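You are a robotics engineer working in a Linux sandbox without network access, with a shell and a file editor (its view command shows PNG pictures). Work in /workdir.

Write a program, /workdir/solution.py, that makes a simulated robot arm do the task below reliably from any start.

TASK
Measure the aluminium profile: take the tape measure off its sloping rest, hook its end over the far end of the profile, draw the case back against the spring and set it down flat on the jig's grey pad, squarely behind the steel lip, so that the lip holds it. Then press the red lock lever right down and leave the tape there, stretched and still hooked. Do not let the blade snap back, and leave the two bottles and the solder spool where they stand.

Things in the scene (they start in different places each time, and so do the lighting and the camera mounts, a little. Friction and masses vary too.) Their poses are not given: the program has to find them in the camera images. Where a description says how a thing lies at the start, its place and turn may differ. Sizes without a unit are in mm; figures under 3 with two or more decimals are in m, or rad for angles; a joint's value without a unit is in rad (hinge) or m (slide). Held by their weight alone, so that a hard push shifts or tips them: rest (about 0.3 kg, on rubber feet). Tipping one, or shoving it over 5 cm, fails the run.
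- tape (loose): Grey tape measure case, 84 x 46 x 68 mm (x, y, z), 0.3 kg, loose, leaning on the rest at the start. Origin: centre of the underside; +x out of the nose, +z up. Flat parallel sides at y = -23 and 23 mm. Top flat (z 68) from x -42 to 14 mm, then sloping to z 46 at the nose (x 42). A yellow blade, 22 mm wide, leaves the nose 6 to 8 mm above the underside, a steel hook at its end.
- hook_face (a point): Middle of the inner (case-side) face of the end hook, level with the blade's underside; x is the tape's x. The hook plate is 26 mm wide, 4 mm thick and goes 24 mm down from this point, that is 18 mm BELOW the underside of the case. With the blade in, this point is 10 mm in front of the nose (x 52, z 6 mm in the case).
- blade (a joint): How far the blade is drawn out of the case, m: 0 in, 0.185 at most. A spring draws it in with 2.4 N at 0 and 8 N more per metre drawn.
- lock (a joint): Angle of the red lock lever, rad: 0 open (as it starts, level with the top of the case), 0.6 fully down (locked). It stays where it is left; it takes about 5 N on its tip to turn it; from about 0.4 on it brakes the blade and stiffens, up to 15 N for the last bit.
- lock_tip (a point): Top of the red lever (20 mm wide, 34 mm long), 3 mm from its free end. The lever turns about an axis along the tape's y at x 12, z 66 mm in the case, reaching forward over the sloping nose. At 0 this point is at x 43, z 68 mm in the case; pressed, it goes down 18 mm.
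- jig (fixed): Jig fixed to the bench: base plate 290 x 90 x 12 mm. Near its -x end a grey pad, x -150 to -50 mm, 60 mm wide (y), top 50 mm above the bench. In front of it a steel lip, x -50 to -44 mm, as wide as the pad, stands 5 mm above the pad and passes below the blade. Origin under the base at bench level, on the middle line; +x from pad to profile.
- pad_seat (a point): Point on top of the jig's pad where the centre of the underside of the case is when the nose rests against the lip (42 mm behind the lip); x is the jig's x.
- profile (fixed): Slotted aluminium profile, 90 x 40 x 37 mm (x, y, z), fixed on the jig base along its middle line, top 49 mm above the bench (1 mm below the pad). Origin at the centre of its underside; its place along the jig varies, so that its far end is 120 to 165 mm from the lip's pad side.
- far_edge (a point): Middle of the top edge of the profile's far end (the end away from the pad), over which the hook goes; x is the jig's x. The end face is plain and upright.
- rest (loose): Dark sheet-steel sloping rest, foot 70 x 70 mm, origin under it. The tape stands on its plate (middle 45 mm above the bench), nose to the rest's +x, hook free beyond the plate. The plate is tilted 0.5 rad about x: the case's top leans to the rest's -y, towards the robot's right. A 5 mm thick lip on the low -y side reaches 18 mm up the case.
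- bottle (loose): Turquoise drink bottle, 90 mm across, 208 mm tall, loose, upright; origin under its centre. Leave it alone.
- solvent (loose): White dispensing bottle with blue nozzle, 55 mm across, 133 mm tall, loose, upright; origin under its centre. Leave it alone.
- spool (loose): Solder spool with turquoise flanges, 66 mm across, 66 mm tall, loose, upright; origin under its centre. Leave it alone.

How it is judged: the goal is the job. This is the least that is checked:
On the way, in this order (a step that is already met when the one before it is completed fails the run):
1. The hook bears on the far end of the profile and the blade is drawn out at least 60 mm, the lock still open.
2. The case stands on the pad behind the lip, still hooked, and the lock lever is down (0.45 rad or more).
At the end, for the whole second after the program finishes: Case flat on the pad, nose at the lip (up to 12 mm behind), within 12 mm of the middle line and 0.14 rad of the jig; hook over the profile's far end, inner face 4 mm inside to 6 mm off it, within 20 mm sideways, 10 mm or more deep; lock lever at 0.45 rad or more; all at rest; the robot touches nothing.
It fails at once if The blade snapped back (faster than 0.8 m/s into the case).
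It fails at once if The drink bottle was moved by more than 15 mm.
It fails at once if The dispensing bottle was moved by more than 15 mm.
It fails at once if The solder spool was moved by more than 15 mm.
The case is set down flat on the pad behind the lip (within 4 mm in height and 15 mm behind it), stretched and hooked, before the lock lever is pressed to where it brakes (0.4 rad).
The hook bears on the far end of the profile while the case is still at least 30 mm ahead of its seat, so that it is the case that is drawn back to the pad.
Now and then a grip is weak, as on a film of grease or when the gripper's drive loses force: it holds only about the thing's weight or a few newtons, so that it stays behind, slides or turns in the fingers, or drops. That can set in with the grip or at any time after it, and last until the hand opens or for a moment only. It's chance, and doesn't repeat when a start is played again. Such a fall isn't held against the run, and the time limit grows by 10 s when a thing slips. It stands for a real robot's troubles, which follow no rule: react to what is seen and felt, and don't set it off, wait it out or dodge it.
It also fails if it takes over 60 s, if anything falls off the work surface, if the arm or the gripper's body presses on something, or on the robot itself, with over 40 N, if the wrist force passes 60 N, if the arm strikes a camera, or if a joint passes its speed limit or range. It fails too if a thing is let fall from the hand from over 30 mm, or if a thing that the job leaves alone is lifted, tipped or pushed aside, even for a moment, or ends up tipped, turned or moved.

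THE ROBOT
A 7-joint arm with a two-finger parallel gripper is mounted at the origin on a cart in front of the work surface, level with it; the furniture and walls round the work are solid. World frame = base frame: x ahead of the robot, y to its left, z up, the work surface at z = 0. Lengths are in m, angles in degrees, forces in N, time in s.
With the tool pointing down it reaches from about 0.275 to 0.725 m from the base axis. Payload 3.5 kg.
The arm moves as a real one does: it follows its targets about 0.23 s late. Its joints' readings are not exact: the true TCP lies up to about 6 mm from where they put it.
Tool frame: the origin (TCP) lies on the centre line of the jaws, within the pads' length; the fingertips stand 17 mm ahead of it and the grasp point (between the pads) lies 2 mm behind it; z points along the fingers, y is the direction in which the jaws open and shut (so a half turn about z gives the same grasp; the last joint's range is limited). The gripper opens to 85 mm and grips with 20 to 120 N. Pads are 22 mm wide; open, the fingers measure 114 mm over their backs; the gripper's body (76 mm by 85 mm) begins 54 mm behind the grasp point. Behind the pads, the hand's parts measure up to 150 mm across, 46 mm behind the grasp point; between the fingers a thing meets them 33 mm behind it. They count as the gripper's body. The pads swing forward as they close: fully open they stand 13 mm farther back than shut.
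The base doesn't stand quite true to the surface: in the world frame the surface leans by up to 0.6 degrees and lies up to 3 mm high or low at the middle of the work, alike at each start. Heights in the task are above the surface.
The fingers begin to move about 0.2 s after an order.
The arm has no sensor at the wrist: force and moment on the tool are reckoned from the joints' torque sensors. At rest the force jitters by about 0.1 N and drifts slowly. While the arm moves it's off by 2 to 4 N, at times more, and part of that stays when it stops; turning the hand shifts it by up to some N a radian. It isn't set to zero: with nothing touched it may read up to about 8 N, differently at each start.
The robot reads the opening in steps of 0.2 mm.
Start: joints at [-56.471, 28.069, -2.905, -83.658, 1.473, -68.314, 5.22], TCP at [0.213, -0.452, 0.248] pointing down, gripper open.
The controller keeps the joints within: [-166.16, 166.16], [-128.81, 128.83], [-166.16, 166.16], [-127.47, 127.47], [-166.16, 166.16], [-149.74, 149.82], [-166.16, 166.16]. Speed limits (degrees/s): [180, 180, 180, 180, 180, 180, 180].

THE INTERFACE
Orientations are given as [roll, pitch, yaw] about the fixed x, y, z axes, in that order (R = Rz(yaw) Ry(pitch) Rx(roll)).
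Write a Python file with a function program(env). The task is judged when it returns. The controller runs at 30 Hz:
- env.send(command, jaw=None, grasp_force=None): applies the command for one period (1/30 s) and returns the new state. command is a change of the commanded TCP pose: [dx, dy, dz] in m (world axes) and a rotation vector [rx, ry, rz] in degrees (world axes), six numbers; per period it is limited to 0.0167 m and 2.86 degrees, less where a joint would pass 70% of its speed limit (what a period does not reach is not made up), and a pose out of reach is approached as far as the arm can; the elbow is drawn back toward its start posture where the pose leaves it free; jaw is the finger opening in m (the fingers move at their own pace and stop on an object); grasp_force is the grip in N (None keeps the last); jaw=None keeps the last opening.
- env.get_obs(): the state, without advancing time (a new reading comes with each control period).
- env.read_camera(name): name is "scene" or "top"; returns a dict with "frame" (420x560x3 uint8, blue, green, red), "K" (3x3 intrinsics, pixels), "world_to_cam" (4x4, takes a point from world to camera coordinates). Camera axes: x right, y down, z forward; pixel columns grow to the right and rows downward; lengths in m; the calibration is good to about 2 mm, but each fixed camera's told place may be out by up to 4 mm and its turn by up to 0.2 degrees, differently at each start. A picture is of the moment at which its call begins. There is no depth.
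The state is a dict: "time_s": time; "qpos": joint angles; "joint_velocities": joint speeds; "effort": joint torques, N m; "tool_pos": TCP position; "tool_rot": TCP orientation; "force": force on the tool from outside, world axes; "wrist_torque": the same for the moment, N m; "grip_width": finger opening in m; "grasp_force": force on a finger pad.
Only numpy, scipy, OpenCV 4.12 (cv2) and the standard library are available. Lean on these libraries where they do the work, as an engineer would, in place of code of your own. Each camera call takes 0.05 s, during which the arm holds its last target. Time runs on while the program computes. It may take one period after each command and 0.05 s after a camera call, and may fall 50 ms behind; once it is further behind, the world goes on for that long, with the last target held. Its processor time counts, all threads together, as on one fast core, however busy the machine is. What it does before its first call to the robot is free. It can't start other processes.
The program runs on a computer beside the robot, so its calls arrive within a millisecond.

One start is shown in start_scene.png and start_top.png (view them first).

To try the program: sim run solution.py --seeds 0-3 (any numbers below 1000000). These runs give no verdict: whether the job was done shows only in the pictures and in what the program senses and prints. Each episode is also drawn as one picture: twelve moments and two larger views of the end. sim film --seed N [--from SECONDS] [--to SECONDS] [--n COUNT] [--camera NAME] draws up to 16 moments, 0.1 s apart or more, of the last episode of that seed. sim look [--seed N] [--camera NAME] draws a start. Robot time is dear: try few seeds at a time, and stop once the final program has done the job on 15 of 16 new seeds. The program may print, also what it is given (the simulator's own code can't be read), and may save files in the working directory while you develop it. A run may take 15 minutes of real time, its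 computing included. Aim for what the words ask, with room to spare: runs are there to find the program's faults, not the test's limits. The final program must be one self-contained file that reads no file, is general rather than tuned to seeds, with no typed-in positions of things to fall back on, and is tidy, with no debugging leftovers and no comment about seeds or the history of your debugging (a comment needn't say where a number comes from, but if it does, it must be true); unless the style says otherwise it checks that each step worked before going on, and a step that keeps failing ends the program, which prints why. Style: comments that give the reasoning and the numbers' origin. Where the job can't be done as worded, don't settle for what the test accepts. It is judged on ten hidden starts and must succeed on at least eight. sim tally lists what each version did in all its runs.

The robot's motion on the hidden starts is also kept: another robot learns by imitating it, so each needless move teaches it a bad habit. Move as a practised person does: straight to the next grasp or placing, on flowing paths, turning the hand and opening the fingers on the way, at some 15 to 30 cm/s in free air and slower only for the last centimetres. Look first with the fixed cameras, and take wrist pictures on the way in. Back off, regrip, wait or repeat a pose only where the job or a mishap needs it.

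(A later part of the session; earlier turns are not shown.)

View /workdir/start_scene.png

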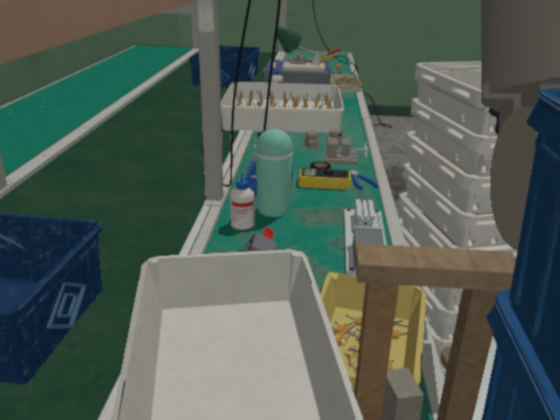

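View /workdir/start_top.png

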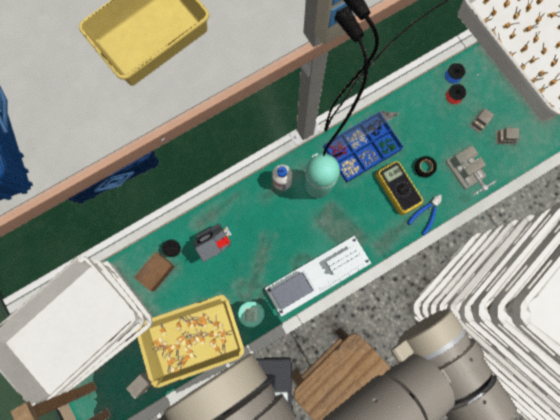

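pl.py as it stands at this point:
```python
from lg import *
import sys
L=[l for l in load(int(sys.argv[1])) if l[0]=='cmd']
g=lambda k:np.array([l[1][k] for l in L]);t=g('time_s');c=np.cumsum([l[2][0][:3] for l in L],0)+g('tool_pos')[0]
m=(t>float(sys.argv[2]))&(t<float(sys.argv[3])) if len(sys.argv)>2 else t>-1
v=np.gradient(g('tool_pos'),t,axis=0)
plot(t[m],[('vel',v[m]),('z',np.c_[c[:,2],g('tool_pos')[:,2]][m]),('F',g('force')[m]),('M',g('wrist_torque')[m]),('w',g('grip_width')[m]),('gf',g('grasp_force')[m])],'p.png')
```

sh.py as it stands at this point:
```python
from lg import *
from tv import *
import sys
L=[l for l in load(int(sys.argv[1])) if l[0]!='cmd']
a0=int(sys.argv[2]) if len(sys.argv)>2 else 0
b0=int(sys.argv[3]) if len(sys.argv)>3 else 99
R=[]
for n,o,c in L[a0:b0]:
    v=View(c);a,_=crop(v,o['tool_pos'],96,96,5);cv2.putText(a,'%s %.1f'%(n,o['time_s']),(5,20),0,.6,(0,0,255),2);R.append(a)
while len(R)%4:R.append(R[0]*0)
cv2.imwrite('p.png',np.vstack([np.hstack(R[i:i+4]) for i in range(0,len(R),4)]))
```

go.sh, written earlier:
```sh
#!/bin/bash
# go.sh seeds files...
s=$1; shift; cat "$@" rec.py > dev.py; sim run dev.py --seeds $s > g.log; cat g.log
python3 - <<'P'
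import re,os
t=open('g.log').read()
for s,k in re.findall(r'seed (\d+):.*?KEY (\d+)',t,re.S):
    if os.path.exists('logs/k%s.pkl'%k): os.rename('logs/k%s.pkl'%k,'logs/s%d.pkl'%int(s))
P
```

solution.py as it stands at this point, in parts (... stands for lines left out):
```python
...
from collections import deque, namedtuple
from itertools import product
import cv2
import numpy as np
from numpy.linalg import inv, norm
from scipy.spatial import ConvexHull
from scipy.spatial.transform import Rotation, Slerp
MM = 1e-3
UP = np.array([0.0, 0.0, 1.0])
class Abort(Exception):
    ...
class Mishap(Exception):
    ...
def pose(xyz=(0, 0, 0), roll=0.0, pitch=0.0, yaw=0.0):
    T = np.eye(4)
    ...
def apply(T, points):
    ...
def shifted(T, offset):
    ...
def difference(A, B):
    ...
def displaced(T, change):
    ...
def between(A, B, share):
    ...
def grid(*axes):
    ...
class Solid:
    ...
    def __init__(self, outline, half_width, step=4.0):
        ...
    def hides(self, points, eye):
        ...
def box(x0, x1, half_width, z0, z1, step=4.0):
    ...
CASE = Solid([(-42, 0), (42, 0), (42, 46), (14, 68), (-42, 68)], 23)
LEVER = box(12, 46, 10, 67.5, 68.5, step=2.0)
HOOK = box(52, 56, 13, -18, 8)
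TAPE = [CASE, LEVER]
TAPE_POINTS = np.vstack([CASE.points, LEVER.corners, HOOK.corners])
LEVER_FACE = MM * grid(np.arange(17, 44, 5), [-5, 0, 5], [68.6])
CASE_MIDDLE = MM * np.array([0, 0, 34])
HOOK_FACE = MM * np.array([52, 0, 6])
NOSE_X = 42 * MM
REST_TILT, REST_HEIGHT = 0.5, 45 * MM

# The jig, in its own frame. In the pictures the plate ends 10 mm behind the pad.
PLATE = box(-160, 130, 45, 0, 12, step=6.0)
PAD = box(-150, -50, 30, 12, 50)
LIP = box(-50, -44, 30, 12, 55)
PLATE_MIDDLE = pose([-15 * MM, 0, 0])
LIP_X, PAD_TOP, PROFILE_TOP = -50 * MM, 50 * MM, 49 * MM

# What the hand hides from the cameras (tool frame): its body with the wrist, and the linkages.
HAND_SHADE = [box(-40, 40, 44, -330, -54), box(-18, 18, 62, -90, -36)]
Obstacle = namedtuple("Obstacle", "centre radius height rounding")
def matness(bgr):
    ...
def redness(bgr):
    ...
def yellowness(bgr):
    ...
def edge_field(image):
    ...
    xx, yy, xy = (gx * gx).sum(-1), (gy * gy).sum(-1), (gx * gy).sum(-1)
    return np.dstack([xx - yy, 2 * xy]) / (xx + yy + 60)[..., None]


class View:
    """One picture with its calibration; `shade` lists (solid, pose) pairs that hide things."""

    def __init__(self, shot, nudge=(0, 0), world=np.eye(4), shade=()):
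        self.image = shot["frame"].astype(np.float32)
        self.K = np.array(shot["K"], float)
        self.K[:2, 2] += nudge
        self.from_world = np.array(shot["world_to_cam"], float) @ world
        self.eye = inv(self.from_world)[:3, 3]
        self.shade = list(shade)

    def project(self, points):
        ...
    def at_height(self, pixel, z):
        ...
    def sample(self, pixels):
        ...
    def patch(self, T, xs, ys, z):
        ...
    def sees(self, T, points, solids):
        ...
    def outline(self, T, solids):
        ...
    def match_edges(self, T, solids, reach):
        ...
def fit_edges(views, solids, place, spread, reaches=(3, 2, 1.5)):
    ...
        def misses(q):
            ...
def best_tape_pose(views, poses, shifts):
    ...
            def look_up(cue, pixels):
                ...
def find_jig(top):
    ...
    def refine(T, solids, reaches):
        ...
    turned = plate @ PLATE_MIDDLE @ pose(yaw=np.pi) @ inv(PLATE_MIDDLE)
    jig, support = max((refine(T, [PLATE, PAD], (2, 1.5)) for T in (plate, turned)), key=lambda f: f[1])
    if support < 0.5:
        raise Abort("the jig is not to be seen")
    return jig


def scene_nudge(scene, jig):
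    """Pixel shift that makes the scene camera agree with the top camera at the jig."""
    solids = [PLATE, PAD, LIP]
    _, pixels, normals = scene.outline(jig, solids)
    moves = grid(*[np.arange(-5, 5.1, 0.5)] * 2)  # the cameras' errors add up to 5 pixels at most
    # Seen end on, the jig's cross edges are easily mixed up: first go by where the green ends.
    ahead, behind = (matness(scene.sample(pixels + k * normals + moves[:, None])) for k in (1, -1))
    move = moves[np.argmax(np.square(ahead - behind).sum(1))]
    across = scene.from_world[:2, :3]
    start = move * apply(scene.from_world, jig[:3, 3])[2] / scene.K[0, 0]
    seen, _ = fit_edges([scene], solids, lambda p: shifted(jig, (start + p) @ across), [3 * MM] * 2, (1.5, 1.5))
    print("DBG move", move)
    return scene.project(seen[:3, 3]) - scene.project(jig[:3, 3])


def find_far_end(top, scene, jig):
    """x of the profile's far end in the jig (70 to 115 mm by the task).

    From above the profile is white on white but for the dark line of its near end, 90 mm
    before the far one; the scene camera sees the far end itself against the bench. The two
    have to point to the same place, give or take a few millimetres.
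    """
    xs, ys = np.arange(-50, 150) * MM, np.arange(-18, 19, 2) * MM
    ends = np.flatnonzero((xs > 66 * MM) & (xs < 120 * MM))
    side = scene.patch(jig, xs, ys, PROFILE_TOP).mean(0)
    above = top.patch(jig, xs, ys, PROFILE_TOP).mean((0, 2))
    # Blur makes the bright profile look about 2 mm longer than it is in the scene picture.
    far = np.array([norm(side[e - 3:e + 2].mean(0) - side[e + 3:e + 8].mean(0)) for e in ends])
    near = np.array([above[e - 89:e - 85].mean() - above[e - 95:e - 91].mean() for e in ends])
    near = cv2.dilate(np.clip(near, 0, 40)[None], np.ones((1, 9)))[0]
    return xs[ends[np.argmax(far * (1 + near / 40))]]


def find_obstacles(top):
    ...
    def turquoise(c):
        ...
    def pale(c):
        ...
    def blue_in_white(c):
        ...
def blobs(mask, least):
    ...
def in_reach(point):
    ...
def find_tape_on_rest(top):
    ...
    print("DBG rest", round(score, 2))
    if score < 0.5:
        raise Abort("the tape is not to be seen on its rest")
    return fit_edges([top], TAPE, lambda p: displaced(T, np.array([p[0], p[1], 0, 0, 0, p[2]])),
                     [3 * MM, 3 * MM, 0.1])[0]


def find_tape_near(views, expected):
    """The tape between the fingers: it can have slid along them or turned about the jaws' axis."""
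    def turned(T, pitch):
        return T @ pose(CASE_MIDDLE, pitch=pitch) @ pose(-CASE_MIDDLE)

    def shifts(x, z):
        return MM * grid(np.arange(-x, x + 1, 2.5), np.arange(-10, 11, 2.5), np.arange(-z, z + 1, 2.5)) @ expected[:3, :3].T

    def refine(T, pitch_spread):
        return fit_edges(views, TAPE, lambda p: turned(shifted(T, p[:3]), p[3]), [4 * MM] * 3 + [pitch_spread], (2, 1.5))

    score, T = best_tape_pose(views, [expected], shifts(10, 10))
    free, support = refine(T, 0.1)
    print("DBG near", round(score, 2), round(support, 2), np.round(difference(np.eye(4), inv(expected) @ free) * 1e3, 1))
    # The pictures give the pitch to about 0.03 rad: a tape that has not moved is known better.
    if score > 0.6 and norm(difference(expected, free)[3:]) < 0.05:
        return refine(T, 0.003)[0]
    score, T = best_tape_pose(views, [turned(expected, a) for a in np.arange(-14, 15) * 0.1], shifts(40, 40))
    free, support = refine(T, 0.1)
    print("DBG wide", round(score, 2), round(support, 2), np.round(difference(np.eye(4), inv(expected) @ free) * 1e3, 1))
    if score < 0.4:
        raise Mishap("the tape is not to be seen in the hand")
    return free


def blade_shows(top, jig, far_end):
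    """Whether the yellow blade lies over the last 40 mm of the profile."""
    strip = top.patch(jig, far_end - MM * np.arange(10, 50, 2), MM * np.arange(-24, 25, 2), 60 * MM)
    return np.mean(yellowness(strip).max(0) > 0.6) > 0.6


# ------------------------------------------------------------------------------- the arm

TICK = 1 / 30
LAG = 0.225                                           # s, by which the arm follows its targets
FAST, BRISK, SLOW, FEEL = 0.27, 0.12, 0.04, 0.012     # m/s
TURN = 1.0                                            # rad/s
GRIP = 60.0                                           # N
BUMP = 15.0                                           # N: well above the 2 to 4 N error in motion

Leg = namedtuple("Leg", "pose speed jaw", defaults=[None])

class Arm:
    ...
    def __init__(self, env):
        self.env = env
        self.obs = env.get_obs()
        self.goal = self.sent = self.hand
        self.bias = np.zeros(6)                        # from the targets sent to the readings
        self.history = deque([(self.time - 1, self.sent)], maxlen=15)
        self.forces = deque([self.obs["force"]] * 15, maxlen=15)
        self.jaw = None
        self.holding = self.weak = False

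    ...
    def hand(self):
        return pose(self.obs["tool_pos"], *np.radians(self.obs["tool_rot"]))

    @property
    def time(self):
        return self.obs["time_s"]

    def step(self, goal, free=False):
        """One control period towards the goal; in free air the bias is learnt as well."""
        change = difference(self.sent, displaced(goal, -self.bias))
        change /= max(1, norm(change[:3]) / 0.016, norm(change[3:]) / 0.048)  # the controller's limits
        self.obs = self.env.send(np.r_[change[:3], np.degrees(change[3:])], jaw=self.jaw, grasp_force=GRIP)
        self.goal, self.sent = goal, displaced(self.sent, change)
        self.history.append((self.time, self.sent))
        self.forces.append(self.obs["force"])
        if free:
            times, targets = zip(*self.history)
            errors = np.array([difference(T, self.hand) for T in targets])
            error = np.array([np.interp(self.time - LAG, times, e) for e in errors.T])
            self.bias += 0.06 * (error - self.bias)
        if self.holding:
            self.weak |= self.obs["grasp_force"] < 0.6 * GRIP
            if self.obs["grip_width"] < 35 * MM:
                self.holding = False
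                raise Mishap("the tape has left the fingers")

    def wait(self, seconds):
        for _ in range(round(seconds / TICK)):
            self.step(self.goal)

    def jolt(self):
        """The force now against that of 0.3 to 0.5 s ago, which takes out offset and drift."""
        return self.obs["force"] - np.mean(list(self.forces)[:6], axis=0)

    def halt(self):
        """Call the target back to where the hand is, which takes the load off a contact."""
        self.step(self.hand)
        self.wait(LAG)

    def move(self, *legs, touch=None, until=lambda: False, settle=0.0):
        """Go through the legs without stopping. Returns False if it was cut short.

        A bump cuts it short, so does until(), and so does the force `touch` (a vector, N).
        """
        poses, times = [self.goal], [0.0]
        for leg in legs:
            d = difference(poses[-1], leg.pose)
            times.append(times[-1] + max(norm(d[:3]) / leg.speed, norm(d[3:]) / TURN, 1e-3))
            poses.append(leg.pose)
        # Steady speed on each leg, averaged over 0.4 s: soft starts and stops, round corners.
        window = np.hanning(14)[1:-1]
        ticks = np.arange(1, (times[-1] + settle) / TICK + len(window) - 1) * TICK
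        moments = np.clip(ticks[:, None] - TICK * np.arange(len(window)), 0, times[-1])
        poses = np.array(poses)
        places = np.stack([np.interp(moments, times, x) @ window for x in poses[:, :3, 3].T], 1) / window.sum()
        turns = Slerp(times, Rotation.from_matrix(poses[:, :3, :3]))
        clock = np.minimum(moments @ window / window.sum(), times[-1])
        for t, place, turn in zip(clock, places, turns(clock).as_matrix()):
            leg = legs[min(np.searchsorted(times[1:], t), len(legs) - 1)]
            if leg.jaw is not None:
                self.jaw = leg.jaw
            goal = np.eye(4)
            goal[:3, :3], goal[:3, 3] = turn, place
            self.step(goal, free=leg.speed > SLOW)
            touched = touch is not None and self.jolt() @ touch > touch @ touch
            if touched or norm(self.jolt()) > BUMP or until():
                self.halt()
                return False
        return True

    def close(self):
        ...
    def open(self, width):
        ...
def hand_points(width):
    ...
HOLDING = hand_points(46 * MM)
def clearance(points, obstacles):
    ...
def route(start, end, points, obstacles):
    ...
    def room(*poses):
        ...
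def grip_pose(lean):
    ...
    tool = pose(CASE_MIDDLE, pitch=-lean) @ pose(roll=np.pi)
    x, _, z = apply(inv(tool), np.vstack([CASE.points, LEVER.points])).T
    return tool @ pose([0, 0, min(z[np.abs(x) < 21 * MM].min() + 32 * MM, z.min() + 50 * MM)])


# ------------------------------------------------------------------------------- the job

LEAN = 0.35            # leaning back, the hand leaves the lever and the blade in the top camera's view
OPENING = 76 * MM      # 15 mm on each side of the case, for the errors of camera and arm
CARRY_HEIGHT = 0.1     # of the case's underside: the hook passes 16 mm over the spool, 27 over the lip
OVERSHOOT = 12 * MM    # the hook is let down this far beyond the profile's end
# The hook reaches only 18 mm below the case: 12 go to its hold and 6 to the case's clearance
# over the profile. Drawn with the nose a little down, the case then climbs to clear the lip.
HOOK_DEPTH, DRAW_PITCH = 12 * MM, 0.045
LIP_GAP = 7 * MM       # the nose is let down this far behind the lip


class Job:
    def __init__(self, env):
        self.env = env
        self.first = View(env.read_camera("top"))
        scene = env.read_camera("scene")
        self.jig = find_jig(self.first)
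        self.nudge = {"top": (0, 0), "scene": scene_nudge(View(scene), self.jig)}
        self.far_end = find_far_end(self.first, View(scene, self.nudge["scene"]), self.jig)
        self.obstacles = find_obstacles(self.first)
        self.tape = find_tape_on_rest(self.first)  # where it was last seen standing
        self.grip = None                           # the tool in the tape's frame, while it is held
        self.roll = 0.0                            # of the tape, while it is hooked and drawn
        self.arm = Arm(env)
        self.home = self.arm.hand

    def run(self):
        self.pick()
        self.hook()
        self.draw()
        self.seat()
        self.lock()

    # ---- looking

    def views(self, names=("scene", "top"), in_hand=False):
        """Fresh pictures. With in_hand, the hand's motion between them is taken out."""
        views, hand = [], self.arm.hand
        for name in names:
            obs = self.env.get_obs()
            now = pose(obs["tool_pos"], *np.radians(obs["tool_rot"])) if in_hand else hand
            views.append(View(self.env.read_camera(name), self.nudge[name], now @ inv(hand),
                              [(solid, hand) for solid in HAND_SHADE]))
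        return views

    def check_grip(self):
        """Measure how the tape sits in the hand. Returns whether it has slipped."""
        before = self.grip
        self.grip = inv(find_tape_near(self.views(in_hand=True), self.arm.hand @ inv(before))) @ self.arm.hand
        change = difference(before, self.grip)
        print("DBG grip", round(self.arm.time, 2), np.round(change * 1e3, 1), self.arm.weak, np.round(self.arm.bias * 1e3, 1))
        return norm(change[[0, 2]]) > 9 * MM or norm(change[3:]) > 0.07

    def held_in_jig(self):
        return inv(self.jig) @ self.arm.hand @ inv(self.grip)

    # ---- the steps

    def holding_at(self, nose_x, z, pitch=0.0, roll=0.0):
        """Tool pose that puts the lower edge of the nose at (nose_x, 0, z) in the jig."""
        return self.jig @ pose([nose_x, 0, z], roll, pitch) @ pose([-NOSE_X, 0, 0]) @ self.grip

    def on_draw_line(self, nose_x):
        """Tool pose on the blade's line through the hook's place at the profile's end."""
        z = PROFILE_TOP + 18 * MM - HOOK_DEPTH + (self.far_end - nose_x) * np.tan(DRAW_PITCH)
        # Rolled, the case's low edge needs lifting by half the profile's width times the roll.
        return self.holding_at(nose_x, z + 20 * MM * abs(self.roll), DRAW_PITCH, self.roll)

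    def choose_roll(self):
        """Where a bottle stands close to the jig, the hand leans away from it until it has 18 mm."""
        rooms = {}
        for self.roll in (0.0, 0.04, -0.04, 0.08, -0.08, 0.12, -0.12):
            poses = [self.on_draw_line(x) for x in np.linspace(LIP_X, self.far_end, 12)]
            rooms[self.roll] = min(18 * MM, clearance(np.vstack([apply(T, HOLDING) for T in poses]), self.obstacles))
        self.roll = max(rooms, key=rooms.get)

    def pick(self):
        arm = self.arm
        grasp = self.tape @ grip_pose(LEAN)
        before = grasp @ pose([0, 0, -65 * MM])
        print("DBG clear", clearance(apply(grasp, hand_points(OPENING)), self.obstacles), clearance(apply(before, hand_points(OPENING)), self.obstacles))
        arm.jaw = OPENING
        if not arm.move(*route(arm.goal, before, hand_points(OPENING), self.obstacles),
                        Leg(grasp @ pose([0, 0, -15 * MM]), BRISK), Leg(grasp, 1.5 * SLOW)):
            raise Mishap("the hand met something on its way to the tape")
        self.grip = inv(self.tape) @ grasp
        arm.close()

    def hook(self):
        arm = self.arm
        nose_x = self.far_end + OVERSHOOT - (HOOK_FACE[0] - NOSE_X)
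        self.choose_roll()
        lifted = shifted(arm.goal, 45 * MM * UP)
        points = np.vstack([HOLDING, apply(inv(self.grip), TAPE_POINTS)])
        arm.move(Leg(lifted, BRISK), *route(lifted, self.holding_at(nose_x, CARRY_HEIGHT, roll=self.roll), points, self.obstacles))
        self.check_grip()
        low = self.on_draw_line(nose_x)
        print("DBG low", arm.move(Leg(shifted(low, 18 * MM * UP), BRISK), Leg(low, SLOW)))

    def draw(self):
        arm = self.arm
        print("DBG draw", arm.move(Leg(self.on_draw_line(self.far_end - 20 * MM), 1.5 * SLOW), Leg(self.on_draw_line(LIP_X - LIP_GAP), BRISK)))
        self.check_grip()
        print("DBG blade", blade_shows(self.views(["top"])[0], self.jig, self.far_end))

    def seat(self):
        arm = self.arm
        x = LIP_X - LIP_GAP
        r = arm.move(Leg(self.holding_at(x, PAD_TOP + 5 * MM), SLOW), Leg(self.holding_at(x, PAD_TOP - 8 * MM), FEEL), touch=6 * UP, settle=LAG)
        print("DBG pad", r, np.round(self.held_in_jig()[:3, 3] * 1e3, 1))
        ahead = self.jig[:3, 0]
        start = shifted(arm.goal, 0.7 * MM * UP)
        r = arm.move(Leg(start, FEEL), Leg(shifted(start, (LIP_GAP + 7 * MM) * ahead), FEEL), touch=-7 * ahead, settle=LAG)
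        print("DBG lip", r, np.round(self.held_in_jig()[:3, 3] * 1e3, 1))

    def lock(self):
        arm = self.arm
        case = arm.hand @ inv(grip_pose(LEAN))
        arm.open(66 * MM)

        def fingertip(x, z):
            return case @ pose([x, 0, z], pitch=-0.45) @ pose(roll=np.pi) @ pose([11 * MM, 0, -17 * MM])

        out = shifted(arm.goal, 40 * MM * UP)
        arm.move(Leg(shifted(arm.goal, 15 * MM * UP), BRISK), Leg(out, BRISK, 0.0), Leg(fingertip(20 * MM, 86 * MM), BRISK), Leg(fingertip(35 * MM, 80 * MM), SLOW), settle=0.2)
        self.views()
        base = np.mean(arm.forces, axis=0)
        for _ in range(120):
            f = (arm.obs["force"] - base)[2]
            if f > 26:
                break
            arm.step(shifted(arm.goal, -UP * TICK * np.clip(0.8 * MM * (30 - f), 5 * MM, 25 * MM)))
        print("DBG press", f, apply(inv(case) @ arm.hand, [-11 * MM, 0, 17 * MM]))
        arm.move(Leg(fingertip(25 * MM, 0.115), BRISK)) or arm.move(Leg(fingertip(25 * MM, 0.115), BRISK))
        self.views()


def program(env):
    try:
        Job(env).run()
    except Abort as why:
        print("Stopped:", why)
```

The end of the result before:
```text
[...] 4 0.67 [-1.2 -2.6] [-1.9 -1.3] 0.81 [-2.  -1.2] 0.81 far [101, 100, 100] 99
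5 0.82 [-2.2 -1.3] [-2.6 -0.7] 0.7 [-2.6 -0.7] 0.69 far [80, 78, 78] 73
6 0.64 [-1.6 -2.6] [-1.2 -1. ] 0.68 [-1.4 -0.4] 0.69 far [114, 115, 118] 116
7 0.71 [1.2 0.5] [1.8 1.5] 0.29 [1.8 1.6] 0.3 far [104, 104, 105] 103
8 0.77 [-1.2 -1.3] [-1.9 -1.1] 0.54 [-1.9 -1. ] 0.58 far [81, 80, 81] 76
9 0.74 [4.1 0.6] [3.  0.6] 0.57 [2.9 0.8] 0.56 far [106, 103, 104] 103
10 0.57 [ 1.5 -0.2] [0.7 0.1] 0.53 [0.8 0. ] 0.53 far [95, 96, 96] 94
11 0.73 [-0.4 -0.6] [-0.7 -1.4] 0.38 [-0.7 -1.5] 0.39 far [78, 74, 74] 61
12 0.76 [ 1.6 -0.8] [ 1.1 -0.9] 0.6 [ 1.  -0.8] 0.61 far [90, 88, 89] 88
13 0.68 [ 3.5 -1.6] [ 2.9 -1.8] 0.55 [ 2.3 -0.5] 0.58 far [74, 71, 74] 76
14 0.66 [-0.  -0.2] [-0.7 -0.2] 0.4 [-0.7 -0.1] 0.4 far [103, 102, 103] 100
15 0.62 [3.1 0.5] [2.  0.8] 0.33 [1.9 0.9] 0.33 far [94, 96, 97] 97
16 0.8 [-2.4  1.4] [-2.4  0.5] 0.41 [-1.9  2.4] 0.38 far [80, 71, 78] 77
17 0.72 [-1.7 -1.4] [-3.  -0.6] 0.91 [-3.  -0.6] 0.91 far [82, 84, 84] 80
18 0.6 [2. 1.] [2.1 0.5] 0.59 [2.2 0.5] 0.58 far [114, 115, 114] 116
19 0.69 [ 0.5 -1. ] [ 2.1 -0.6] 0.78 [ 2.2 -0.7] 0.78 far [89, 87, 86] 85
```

```bash
cd /workdir; python3 - <<'E'
s=open('solution.py').read()
def cut(a,b,new):
    global s
    i=s.index(a);j=s.index(b,i) if b else len(s);s=s[:i]+new+s[j:]
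cut('def scene_nudge','def find_far_end','''def scene_nudge(shot, jig, tape):
    """Pixel shift that makes the scene camera agree with the top camera at the jig.

    Seen end on, the jig's cross edges lie 2 pixels apart and are easily mixed up. So the lip
    is left out, and the red lever, which cannot be mistaken, gives the row to start from.
    """
    scene = View(shot, shade=[(box(-56, -40, 32, 40, 60), jig)])
    lever = scene.project(apply(tape, LEVER_FACE.mean(0)))
    around = grid(*[np.arange(-14, 15)] * 2)
    colours = scene.sample((lever + around)[None])[0]
    red = (colours[:, 2] - colours[:, :2].max(1) - 15).clip(0) * (redness(colours) > 0.3)
    # In the pictures the middle of the red lies about a pixel above that of the lever's model.
    first = red @ around / red.sum() + [0, 1] if red.sum() > 100 else np.zeros(2)
    across = scene.from_world[:2, :3]
    pixel = apply(scene.from_world, jig[:3, 3])[2] / scene.K[0, 0]
    fits = [fit_edges([scene], [PLATE_TOP, PAD], lambda p: shifted(jig, (start * pixel + p) @ across),
                      [3 * MM] * 2, (2, 1.5, 1.5)) for start in first + grid([-2.5, 0, 2.5], [0])]
    seen, _ = max(fits, key=lambda f: f[1])
    return scene.project(seen[:3, 3]) - scene.project(jig[:3, 3])


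''')
s=s.replace("PAD = box(-150","PLATE_TOP = box(-160, 130, 45, 11.5, 12.5)\nPAD = box(-150")
s=s.replace('''    # Blur makes the bright profile look about 2 mm longer than it is in the scene picture.
    far = np.array([norm(side[e - 3:e + 2].mean(0) - side[e + 3:e + 8].mean(0)) for e in ends])''','''    # Blur makes the bright profile look about 3 mm longer than it is in the scene picture.
    far = np.array([norm(side[e - 2:e + 3].mean(0) - side[e + 4:e + 9].mean(0)) for e in ends])''')
cut('def find_tape_near','# ------------------------------------------------------------------------------- the arm','''def turned(tape, pitch):
    return tape @ pose(CASE_MIDDLE, pitch=pitch) @ pose(-CASE_MIDDLE)


def find_tape_in_hand(views, expected):
    """The tape between the fingers, where it can have slid or turned; None if it is not seen."""
    def search(poses, reach):
        along = np.arange(-reach, reach + 1, 2.5)
        return best_tape_pose(views, poses, MM * grid(along, np.arange(-10, 11, 2.5), along) @ expected[:3, :3].T)

    def refine(T, pitch_spread):
        return fit_edges(views, TAPE, lambda p: turned(shifted(T, p[:3]), p[3]),
                         [4 * MM] * 3 + [pitch_spread], (2, 1.5))[0]

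    score, T = search([expected], 10)
    print("DBG near", round(score, 2), np.round(difference(np.eye(4), inv(expected) @ refine(T, 0.1)) * 1e3, 1))
    # The pictures give the pitch to about 0.03 rad: that of a tape that has not moved is known better.
    if score > 0.55 and norm(difference(expected, refine(T, 0.1))[3:]) < 0.07:
        return refine(T, 0.003)
    score, T = search([turned(expected, pitch) for pitch in np.arange(-14, 15) * 0.1], 40)
    print("DBG wide", round(score, 2), np.round(difference(np.eye(4), inv(expected) @ refine(T, 0.1)) * 1e3, 1))
    return refine(T, 0.1) if score > 0.4 else None


def find_tape_from_above(top, expected):
    """The tape within 15 mm of where it is expected, at that height and tilt; else None."""
    score, T = best_tape_pose([top], [expected], MM * grid(*[np.arange(-15, 16, 2.5)] * 2, [0]))
    T, _ = fit_edges([top], TAPE, lambda p: shifted(T, [p[0], p[1], 0]), [3 * MM] * 2, (2, 1.5))
    print("DBG above", round(score, 2), np.round(difference(np.eye(4), inv(expected) @ T) * 1e3, 1)[:3])
    return T if score > 0.55 else None


def blade_shows(top, jig, far_end):
    """Whether the yellow blade reaches to the end of the profile."""
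    strip = top.patch(jig, far_end - MM * np.arange(8, 24, 2), MM * np.arange(-24, 25, 2), 60 * MM)
    return np.mean(yellowness(strip).max(0) > 0.6) > 0.6


''')
s=s.replace("FAST, BRISK, SLOW, FEEL = 0.27, 0.12, 0.04, 0.012     # m/s","FAST, BRISK, SLOW, FEEL = 0.27, 0.11, 0.03, 0.012     # m/s; the arm is some 5 N/mm stiff, so\n                                                      # the lag adds 1 N to a contact per mm/s")
s=s.replace("        self.forces = deque([self.obs[\"force\"]] * 15, maxlen=15)\n","        self.zero = np.array(self.obs[\"force\"], float)  # what the force reads in free air\n")
s=s.replace("        self.forces.append(self.obs[\"force\"])\n","")
s=s.replace("            self.bias += 0.06 * (error - self.bias)\n","            self.bias += 0.06 * (error - self.bias)\n            self.zero += np.clip(0.15 * self.force, -0.3, 0.3)\n")
s=s.replace("in free air the bias is learnt as well","in free air the offsets are learnt as well")
cut('    def jolt(self)','    def halt','')
s=s.replace('''    def step(self, goal''','''    @property
    def force(self):
        return self.obs["force"] - self.zero

    def step(self, goal''')
cut('        for t, place, turn in zip(clock','    def close','''        limit = max(2 * BUMP, norm(self.force) + BUMP)
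        for t, place, turn in zip(clock, places, turns(clock).as_matrix()):
            leg = legs[min(np.searchsorted(times[1:], t), len(legs) - 1)]
            if leg.jaw is not None:
                self.jaw = leg.jaw
            goal = np.eye(4)
            goal[:3, :3], goal[:3, 3] = turn, place
            way = place - self.goal[:3, 3]
            self.step(goal, free=leg.speed > SLOW)
            touched = touch is not None and self.force @ touch > touch @ touch
            bumped = -self.force @ way > BUMP * norm(way) + 1e-6 or norm(self.force) > limit
            if touched or bumped or until():
                print("DBG stop", round(self.time, 2), touched, bumped, np.round(self.force, 1))
                self.halt()
                return False
        return True

''')
s=s.replace("        A bump cuts it short, so does until(), and so does the force `touch` (a vector, N).\n","        A bump cuts it short, so does until(), and so does the force `touch` (a vector, N).\n        `settle` is time added at the end for the lagging arm to arrive.\n")
cut('LEAN = 0.35',None,'''LEAN = 0.35            # leaning back, the hand leaves the lever and the blade in the top camera's view
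OPENING = 74 * MM      # 14 mm on each side of the case, for the errors of camera and arm
CARRY_HEIGHT = 0.1     # of the case's underside: the hook passes 16 mm over the spool, 27 over the lip
OVERSHOOT = 12 * MM    # the hook is let down this far beyond the profile's end
# The hook reaches only 18 mm below the case: 14 go to its hold and 4 to the case's clearance
# over the profile. Drawn with the nose a little down, the case then climbs to clear the lip.
CLEARANCE, DRAW_PITCH = 4 * MM, 0.05
LIP_GAP = 7 * MM       # the nose is let down this far behind the lip
TOUCH = 7.0            # N
TRIES = 3


class Job:
    def __init__(self, env):
        self.env = env
        self.first = View(env.read_camera("top"))
        scene = env.read_camera("scene")
        self.jig = find_jig(self.first)
        self.tape = find_tape_on_rest(self.first)  # where it last stood
        self.nudge = {"top": (0, 0), "scene": scene_nudge(scene, self.jig, self.tape)}
        self.far_end = find_far_end(self.first, View(scene, self.nudge["scene"]), self.jig)
        self.obstacles = find_obstacles(self.first)
        self.grip = grip_pose(LEAN)                # the tool in the tape's frame
        self.roll = 0.0                            # of the tape, while it is hooked and drawn
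        self.choose_roll()
        self.arm = Arm(env)
        self.home = self.arm.hand
        print("DBG far", self.far_end, self.roll, self.nudge)

    def run(self):
        self.pick()
        self.carry()
        self.hook()
        self.draw()
        self.seat()
        self.lock()

    # ---- looking

    def view(self, name):
        return View(self.env.read_camera(name), self.nudge[name], [(s, self.arm.hand) for s in HAND_SHADE])

    @property
    def held(self):
        """Pose of the held tape."""
        return self.arm.hand @ inv(self.grip)

    def nose(self):
        """The lower edge of the held tape's nose, in the jig's frame."""
        return apply(inv(self.jig) @ self.held, [NOSE_X, 0, 0])

    def update_grip(self, tape):
        """Take note of where the held tape was seen. Returns whether it has slipped."""
        if tape is None:
            return True
        change = difference(np.eye(4), inv(self.held) @ tape)
        self.grip = inv(tape) @ self.arm.hand
        print("DBG grip", round(self.arm.time, 2), np.round(change * 1e3, 1), self.arm.weak)
        # Less than this can be the arm's own error, which changes as the hand turns.
        return norm(change[[0, 2]]) > 9 * MM or norm(change[3:]) > 0.07

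    def look_in_hand(self):
        return self.update_grip(find_tape_in_hand([self.view("scene"), self.view("top")], self.held))

    def felt_height(self, z):
        """Correct the grip so that the nose is at the height at which it was just felt."""
        print("DBG felt", np.round(self.nose() * 1e3, 1), z)
        self.grip = inv(shifted(self.held, (z - self.nose()[2]) * UP)) @ self.arm.hand

    # ---- where the hand has to be

    def holding_at(self, nose_x, z, pitch=0.0, roll=0.0):
        """Tool pose that puts the lower edge of the nose at (nose_x, 0, z) in the jig."""
        return self.jig @ pose([nose_x, 0, z], roll, pitch) @ pose([-NOSE_X, 0, 0]) @ self.grip

    @property
    def hook_x(self):
        """Where the nose is when the hook is let down."""
        return self.far_end + OVERSHOOT - (HOOK_FACE[0] - NOSE_X)

    @property
    def contact_z(self):
        """Height of the nose on the profile; rolled, the case touches at the profile's edge."""
        return PROFILE_TOP + 20 * MM * abs(self.roll)

    def on_draw_line(self, nose_x, height=CLEARANCE):
        """Tool pose on the line along which the blade comes out without the hook moving."""
        z = self.contact_z + height + (self.far_end - nose_x) * np.tan(DRAW_PITCH)
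        return self.holding_at(nose_x, z, DRAW_PITCH, self.roll)

    def choose_roll(self):
        """Where a bottle stands close to the jig, the hand leans away from it until it has 18 mm."""
        rooms = {}
        for self.roll in (0.0, 0.04, -0.04, 0.08, -0.08, 0.12, -0.12):
            poses = [self.on_draw_line(x) for x in np.linspace(LIP_X, self.far_end, 12)]
            rooms[self.roll] = min(18 * MM, clearance(np.vstack([apply(T, HOLDING) for T in poses]), self.obstacles))
        self.roll = max(rooms, key=rooms.get)

    # ---- the steps

    def close_on_case(self):
        if not 42 * MM < self.arm.close() < 49 * MM:
            raise Mishap("the fingers did not close on the case's sides")

    def pick(self):
        arm = self.arm
        grasp = self.tape @ self.grip
        before = grasp @ pose([0, 0, -65 * MM])
        arm.jaw = OPENING
        if not arm.move(*route(arm.goal, before, hand_points(OPENING), self.obstacles),
                        Leg(grasp @ pose([0, 0, -12 * MM]), BRISK), Leg(grasp, 1.5 * SLOW)):
            raise Mishap("the hand met something on its way to the tape")
        self.close_on_case()

    def carry(self):
        """Straight up, which frees the case from the rest's lip, and on to above the profile's end."""
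        arm = self.arm
        grasp = arm.goal
        lifted = shifted(grasp, 45 * MM * UP)
        above = self.holding_at(self.hook_x, CARRY_HEIGHT, DRAW_PITCH, self.roll)
        points = np.vstack([HOLDING, apply(inv(self.grip), TAPE_POINTS)])
        legs = [Leg(lifted, BRISK)] + route(lifted, above, points, self.obstacles)

        def weak_at_start():
            return arm.weak and norm(difference(grasp, arm.hand)[:2]) < 6 * MM

        for _ in range(TRIES):
            if not weak_at_start() and arm.move(*legs, until=weak_at_start, settle=0.15):
                return
            if not weak_at_start():  # the tape hangs low and has met something: go on from higher up
                higher = shifted(arm.goal, 25 * MM * UP)
                legs = [Leg(higher, BRISK)] + route(higher, shifted(above, 20 * MM * UP), points, self.obstacles)
                continue
            print("The grip is weak: putting the tape back to grip it afresh.")
            arm.move(Leg(shifted(grasp, 4 * MM * UP), 2 * SLOW), Leg(grasp, SLOW), touch=TOUCH * UP)
            arm.open(OPENING)
            arm.move(Leg(grasp, SLOW))
            self.close_on_case()
        raise Abort("the tape cannot be carried to the profile")

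    def hook(self):
        """Let the hook down beyond the profile's end until the case is felt on the profile."""
        arm = self.arm
        if self.look_in_hand() or arm.weak:
            return self.regrip_on_profile()
        for _ in range(TRIES):
            over, near, under = (self.on_draw_line(self.hook_x, h * MM) for h in (24, 6, -8))
            if arm.move(Leg(over, BRISK), Leg(near, SLOW), Leg(under, FEEL), touch=TOUCH * UP, settle=LAG):
                return self.regrip_on_profile()  # no resistance: the case gives way in the fingers
            if self.nose()[2] < self.contact_z + 10 * MM:
                return self.felt_height(self.contact_z)
            # Stopped about 18 mm early: the hook has come down on the profile, or the tape has slid.
            arm.move(Leg(shifted(arm.goal, 25 * MM * UP), BRISK), settle=0.15)
            if self.look_in_hand() or arm.weak:
                return self.regrip_on_profile()
            self.far_end += OVERSHOOT
        raise Abort("the hook does not go down over the profile's end")

    def regrip_on_profile(self):
        """Stand the case on the profile, hook beyond its end and blade in, and grip it afresh."""
        print("The tape has slipped: gripping it afresh on the profile.")
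        arm = self.arm
        over, near, under = (self.holding_at(self.hook_x, PROFILE_TOP + h * MM) for h in (24, 8, -10))
        legs = [Leg(near, SLOW), Leg(under, FEEL)]
        if self.nose()[2] > PROFILE_TOP + 24 * MM:
            legs.insert(0, Leg(over, BRISK))
        arm.move(*legs, touch=TOUCH * UP, settle=LAG)
        arm.open(OPENING)
        self.tape = self.jig @ pose([self.nose()[0] - NOSE_X, self.nose()[1], PROFILE_TOP])
        self.grip = shifted(grip_pose(LEAN), [0, self.grip[1, 3], 0])
        if not arm.move(Leg(self.tape @ self.grip, 2 * SLOW), settle=0.15):
            raise Mishap("the hand met the tape")
        seen = find_tape_from_above(self.view("top"), self.tape)
        if seen is None:
            raise Mishap("the tape does not stand on the profile")
        if norm(difference(self.tape, seen)[:2]) > 3 * MM:
            arm.move(Leg(seen @ self.grip, 2 * SLOW))
        self.close_on_case()
        self.grip = inv(seen) @ arm.goal

    def draw(self):
        """Draw the case back over the lip; the hook takes hold in the first, slower stretch."""
        arm = self.arm
        for _ in range(TRIES):
            x = self.nose()[0]
            done = arm.move(Leg(self.on_draw_line(x), SLOW), Leg(self.on_draw_line(x - 25 * MM), 2 * SLOW),
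                            Leg(self.on_draw_line(LIP_X - LIP_GAP), BRISK),
                            until=lambda: arm.weak and self.nose()[0] > LIP_X + 20 * MM, settle=0.12)
            top = self.view("top")
            slipped = self.update_grip(find_tape_from_above(top, self.held))
            hooked = blade_shows(top, self.jig, self.far_end)
            if done and hooked and self.nose()[0] < LIP_X - 2 * MM and not slipped:
                return
            print("DBG draw", done, hooked, slipped, self.nose())
            raise Abort("draw")

    def seat(self):
        """Down onto the pad by feel, then forward until the lip is felt."""
        arm = self.arm
        x = LIP_X - LIP_GAP
        r = arm.move(Leg(self.holding_at(x, PAD_TOP + 4 * MM), SLOW), Leg(self.holding_at(x, PAD_TOP - 6 * MM), FEEL),
                     touch=TOUCH * UP, settle=LAG)
        print("DBG pad", r, np.round(self.nose() * 1e3, 1))
        self.felt_height(PAD_TOP)
        ahead = self.jig[:3, 0]
        start = shifted(arm.goal, MM * UP)
        r = arm.move(Leg(start, FEEL), Leg(shifted(start, (LIP_GAP + 8 * MM) * ahead), 1.5 * FEEL), touch=-5 * ahead, settle=LAG)
        print("DBG lip", r, np.round(self.nose() * 1e3, 1))

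    def lock(self):
        arm = self.arm
        case = self.jig @ pose([LIP_X - NOSE_X, self.nose()[1], PAD_TOP])
        side = self.grip[1, 3]
        arm.open(64 * MM)

        def fingertip(x, z):
            return case @ pose([x, side, z], pitch=-0.45) @ pose(roll=np.pi) @ pose([11 * MM, 0, -17 * MM])

        arm.move(Leg(shifted(arm.goal, 45 * MM * UP), BRISK), Leg(fingertip(10 * MM, 86 * MM), BRISK, 0.0), Leg(fingertip(35 * MM, 84 * MM), 2 * SLOW), settle=0.25)
        print("DBG w", arm.obs["grip_width"], np.round(inv(self.jig) @ arm.hand, 4)[:3, 3])
        self.view("top"), self.view("scene")
        for _ in range(120):
            f = arm.force[2]
            if f > 24:
                break
            arm.step(shifted(arm.goal, -UP * TICK * np.clip(0.8 * MM * (30 - f), 5 * MM, 25 * MM)))
        print("DBG press", f, apply(inv(case) @ arm.hand, [-11 * MM, 0, 17 * MM]))
        arm.move(Leg(fingertip(15 * MM, 0.115), BRISK), settle=0.15)
        self.view("top"), self.view("scene")


def program(env):
    try:
        Job(env).run()
    except Abort as why:
        print("Stopped:", why)
''')
s=s.replace("def __init__(self, shot, nudge=(0, 0), world=np.eye(4), shade=()):","def __init__(self, shot, nudge=(0, 0), shade=()):").replace('float) @ world','float)')
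open('solution.py','w').write(s)
E
./go.sh 0,1,9 solution.py;  python3 pl.py 1 2 17; cp p.png p1.png; python3 sh.py 1 2
```

View /workdir/p1.png

View /workdir/p.png

```text
seed 0: ran (14.23 s, 0.37 s of it while the program computed)
  peaks (forces smoothed over 0.04 s; joint_speed as a share of its limit): {'wrist_N': 11.88, 'joint_speed': 0.36}
  printed:
    KEY 24224
    DBG rest 0.99
    DBG far 0.109 0.0 {'top': (0, 0), 'scene': array([3.25826321, 1.13678425])}
    DBG near 0.55 [ 0.3  1.5  4.4 -0.  -1.8  0. ]
    DBG wide 0.66 [-10.1   2.8  -3.6   0.  285.   -0. ]
    DBG grip 6.63 [-10.1   2.8  -3.6   0.  285.   -0. ] False
    The tape has slipped: gripping it afresh on the profile.
    DBG stop 8.5 True False [-0.6 -0.1  8.9]
    DBG above 0.9 [ 1.2 -2.6  0. ]
    DBG above 1.01 [1.8 0.3 0.1]
    DBG grip 12.88 [ 1.8  0.3  0.1  0.  -0.  -0. ] False
    DBG draw True True False [-0.05101467  0.0003143   0.06103602]
    Stopped: draw
seed 1: ran (17.87 s, 0.29 s of it while the program computed)
  peaks (forces smoothed over 0.04 s; joint_speed as a share of its limit): {'wrist_N': 37.07, 'joint_speed': 0.4}
  printed:
    KEY 89661
    DBG rest 1.0
    DBG far 0.084 0.0 {'top': (0, 0), 'scene': array([-1.26300485,  0.5280813 ])}
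    DBG near 0.69 [-4.4 -2.1  7.1 -0.  38.3 -0. ]
    DBG grip 5.72 [-2.5 -2.   8.1 -0.   0.1  0. ] False
    DBG stop 7.36 True False [-0.5 -0.3  8.4]
    DBG felt [89.6 -2.1 54.2] 0.049
    DBG above 0.87 [-0.8  0.9 -0. ]
    DBG grip 9.76 [-0.8  0.9 -0.   0.  -0.  -0. ] False
    DBG stop 10.97 True False [-1.9  2.8 10.3]
    DBG pad False [-55.7  -0.7  49. ]
    DBG felt [-55.7  -0.7  49. ] 0.05
    DBG stop 11.51 True False [-4.7  3.5 23. ]
    DBG lip False [-55.7  -0.7  50. ]
    DBG w 0.0 [-0.0552  0.0002  0.1543]
    DBG press 25.02007622964339 [0.03703761 0.00202396 0.05776468]
seed 9: ran (18.99 s, 0.38 s of it while the program computed)
  peaks (forces smoothed over 0.04 s; joint_speed as a share of its limit): {'wrist_N': 28.53, 'joint_speed': 0.3}
  printed:
    KEY 29554
    DBG rest 1.04
    DBG far 0.10300000000000001 0.12 {'top': (0, 0), 'scene': array([2.94671347, 0.91907914])}
    DBG near 0.74 [-1.3  3.8  7.2  0.  39.9  0. ]
    DBG grip 6.04 [0.6 3.7 8.7 0.  0.1 0. ] False
    DBG stop 7.61 True False [-1.9  0.5  8.6]
    DBG felt [110.7  -2.9  57.7] 0.0514
    DBG above 0.81 [-1.4  0.6 -0.1]
    DBG grip 10.21 [-1.4  0.6 -0.1 -0.  -0.   0. ] False
    DBG stop 11.53 True False [-2.8  0.9  9.7]
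    DBG pad False [-55.6   1.2  49.5]
    DBG felt [-55.6   1.2  49.5] 0.05
    DBG stop 12.59 True False [-2.8  5.8  7.6]
    DBG lip False [-51.4  -1.4  49.8]
    DBG w 0.0 [-0.0551 -0.0052  0.154 ]
    DBG press 24.187699812531548 [ 0.03672338 -0.00229218  0.0574357 ]
seed 0 drawn, picture: /workdir/pics/film_30_0.png
seed 1 drawn, picture: /workdir/pics/film_30_1.png
seed 9 drawn, picture: /workdir/pics/film_30_9.png
3 run
```

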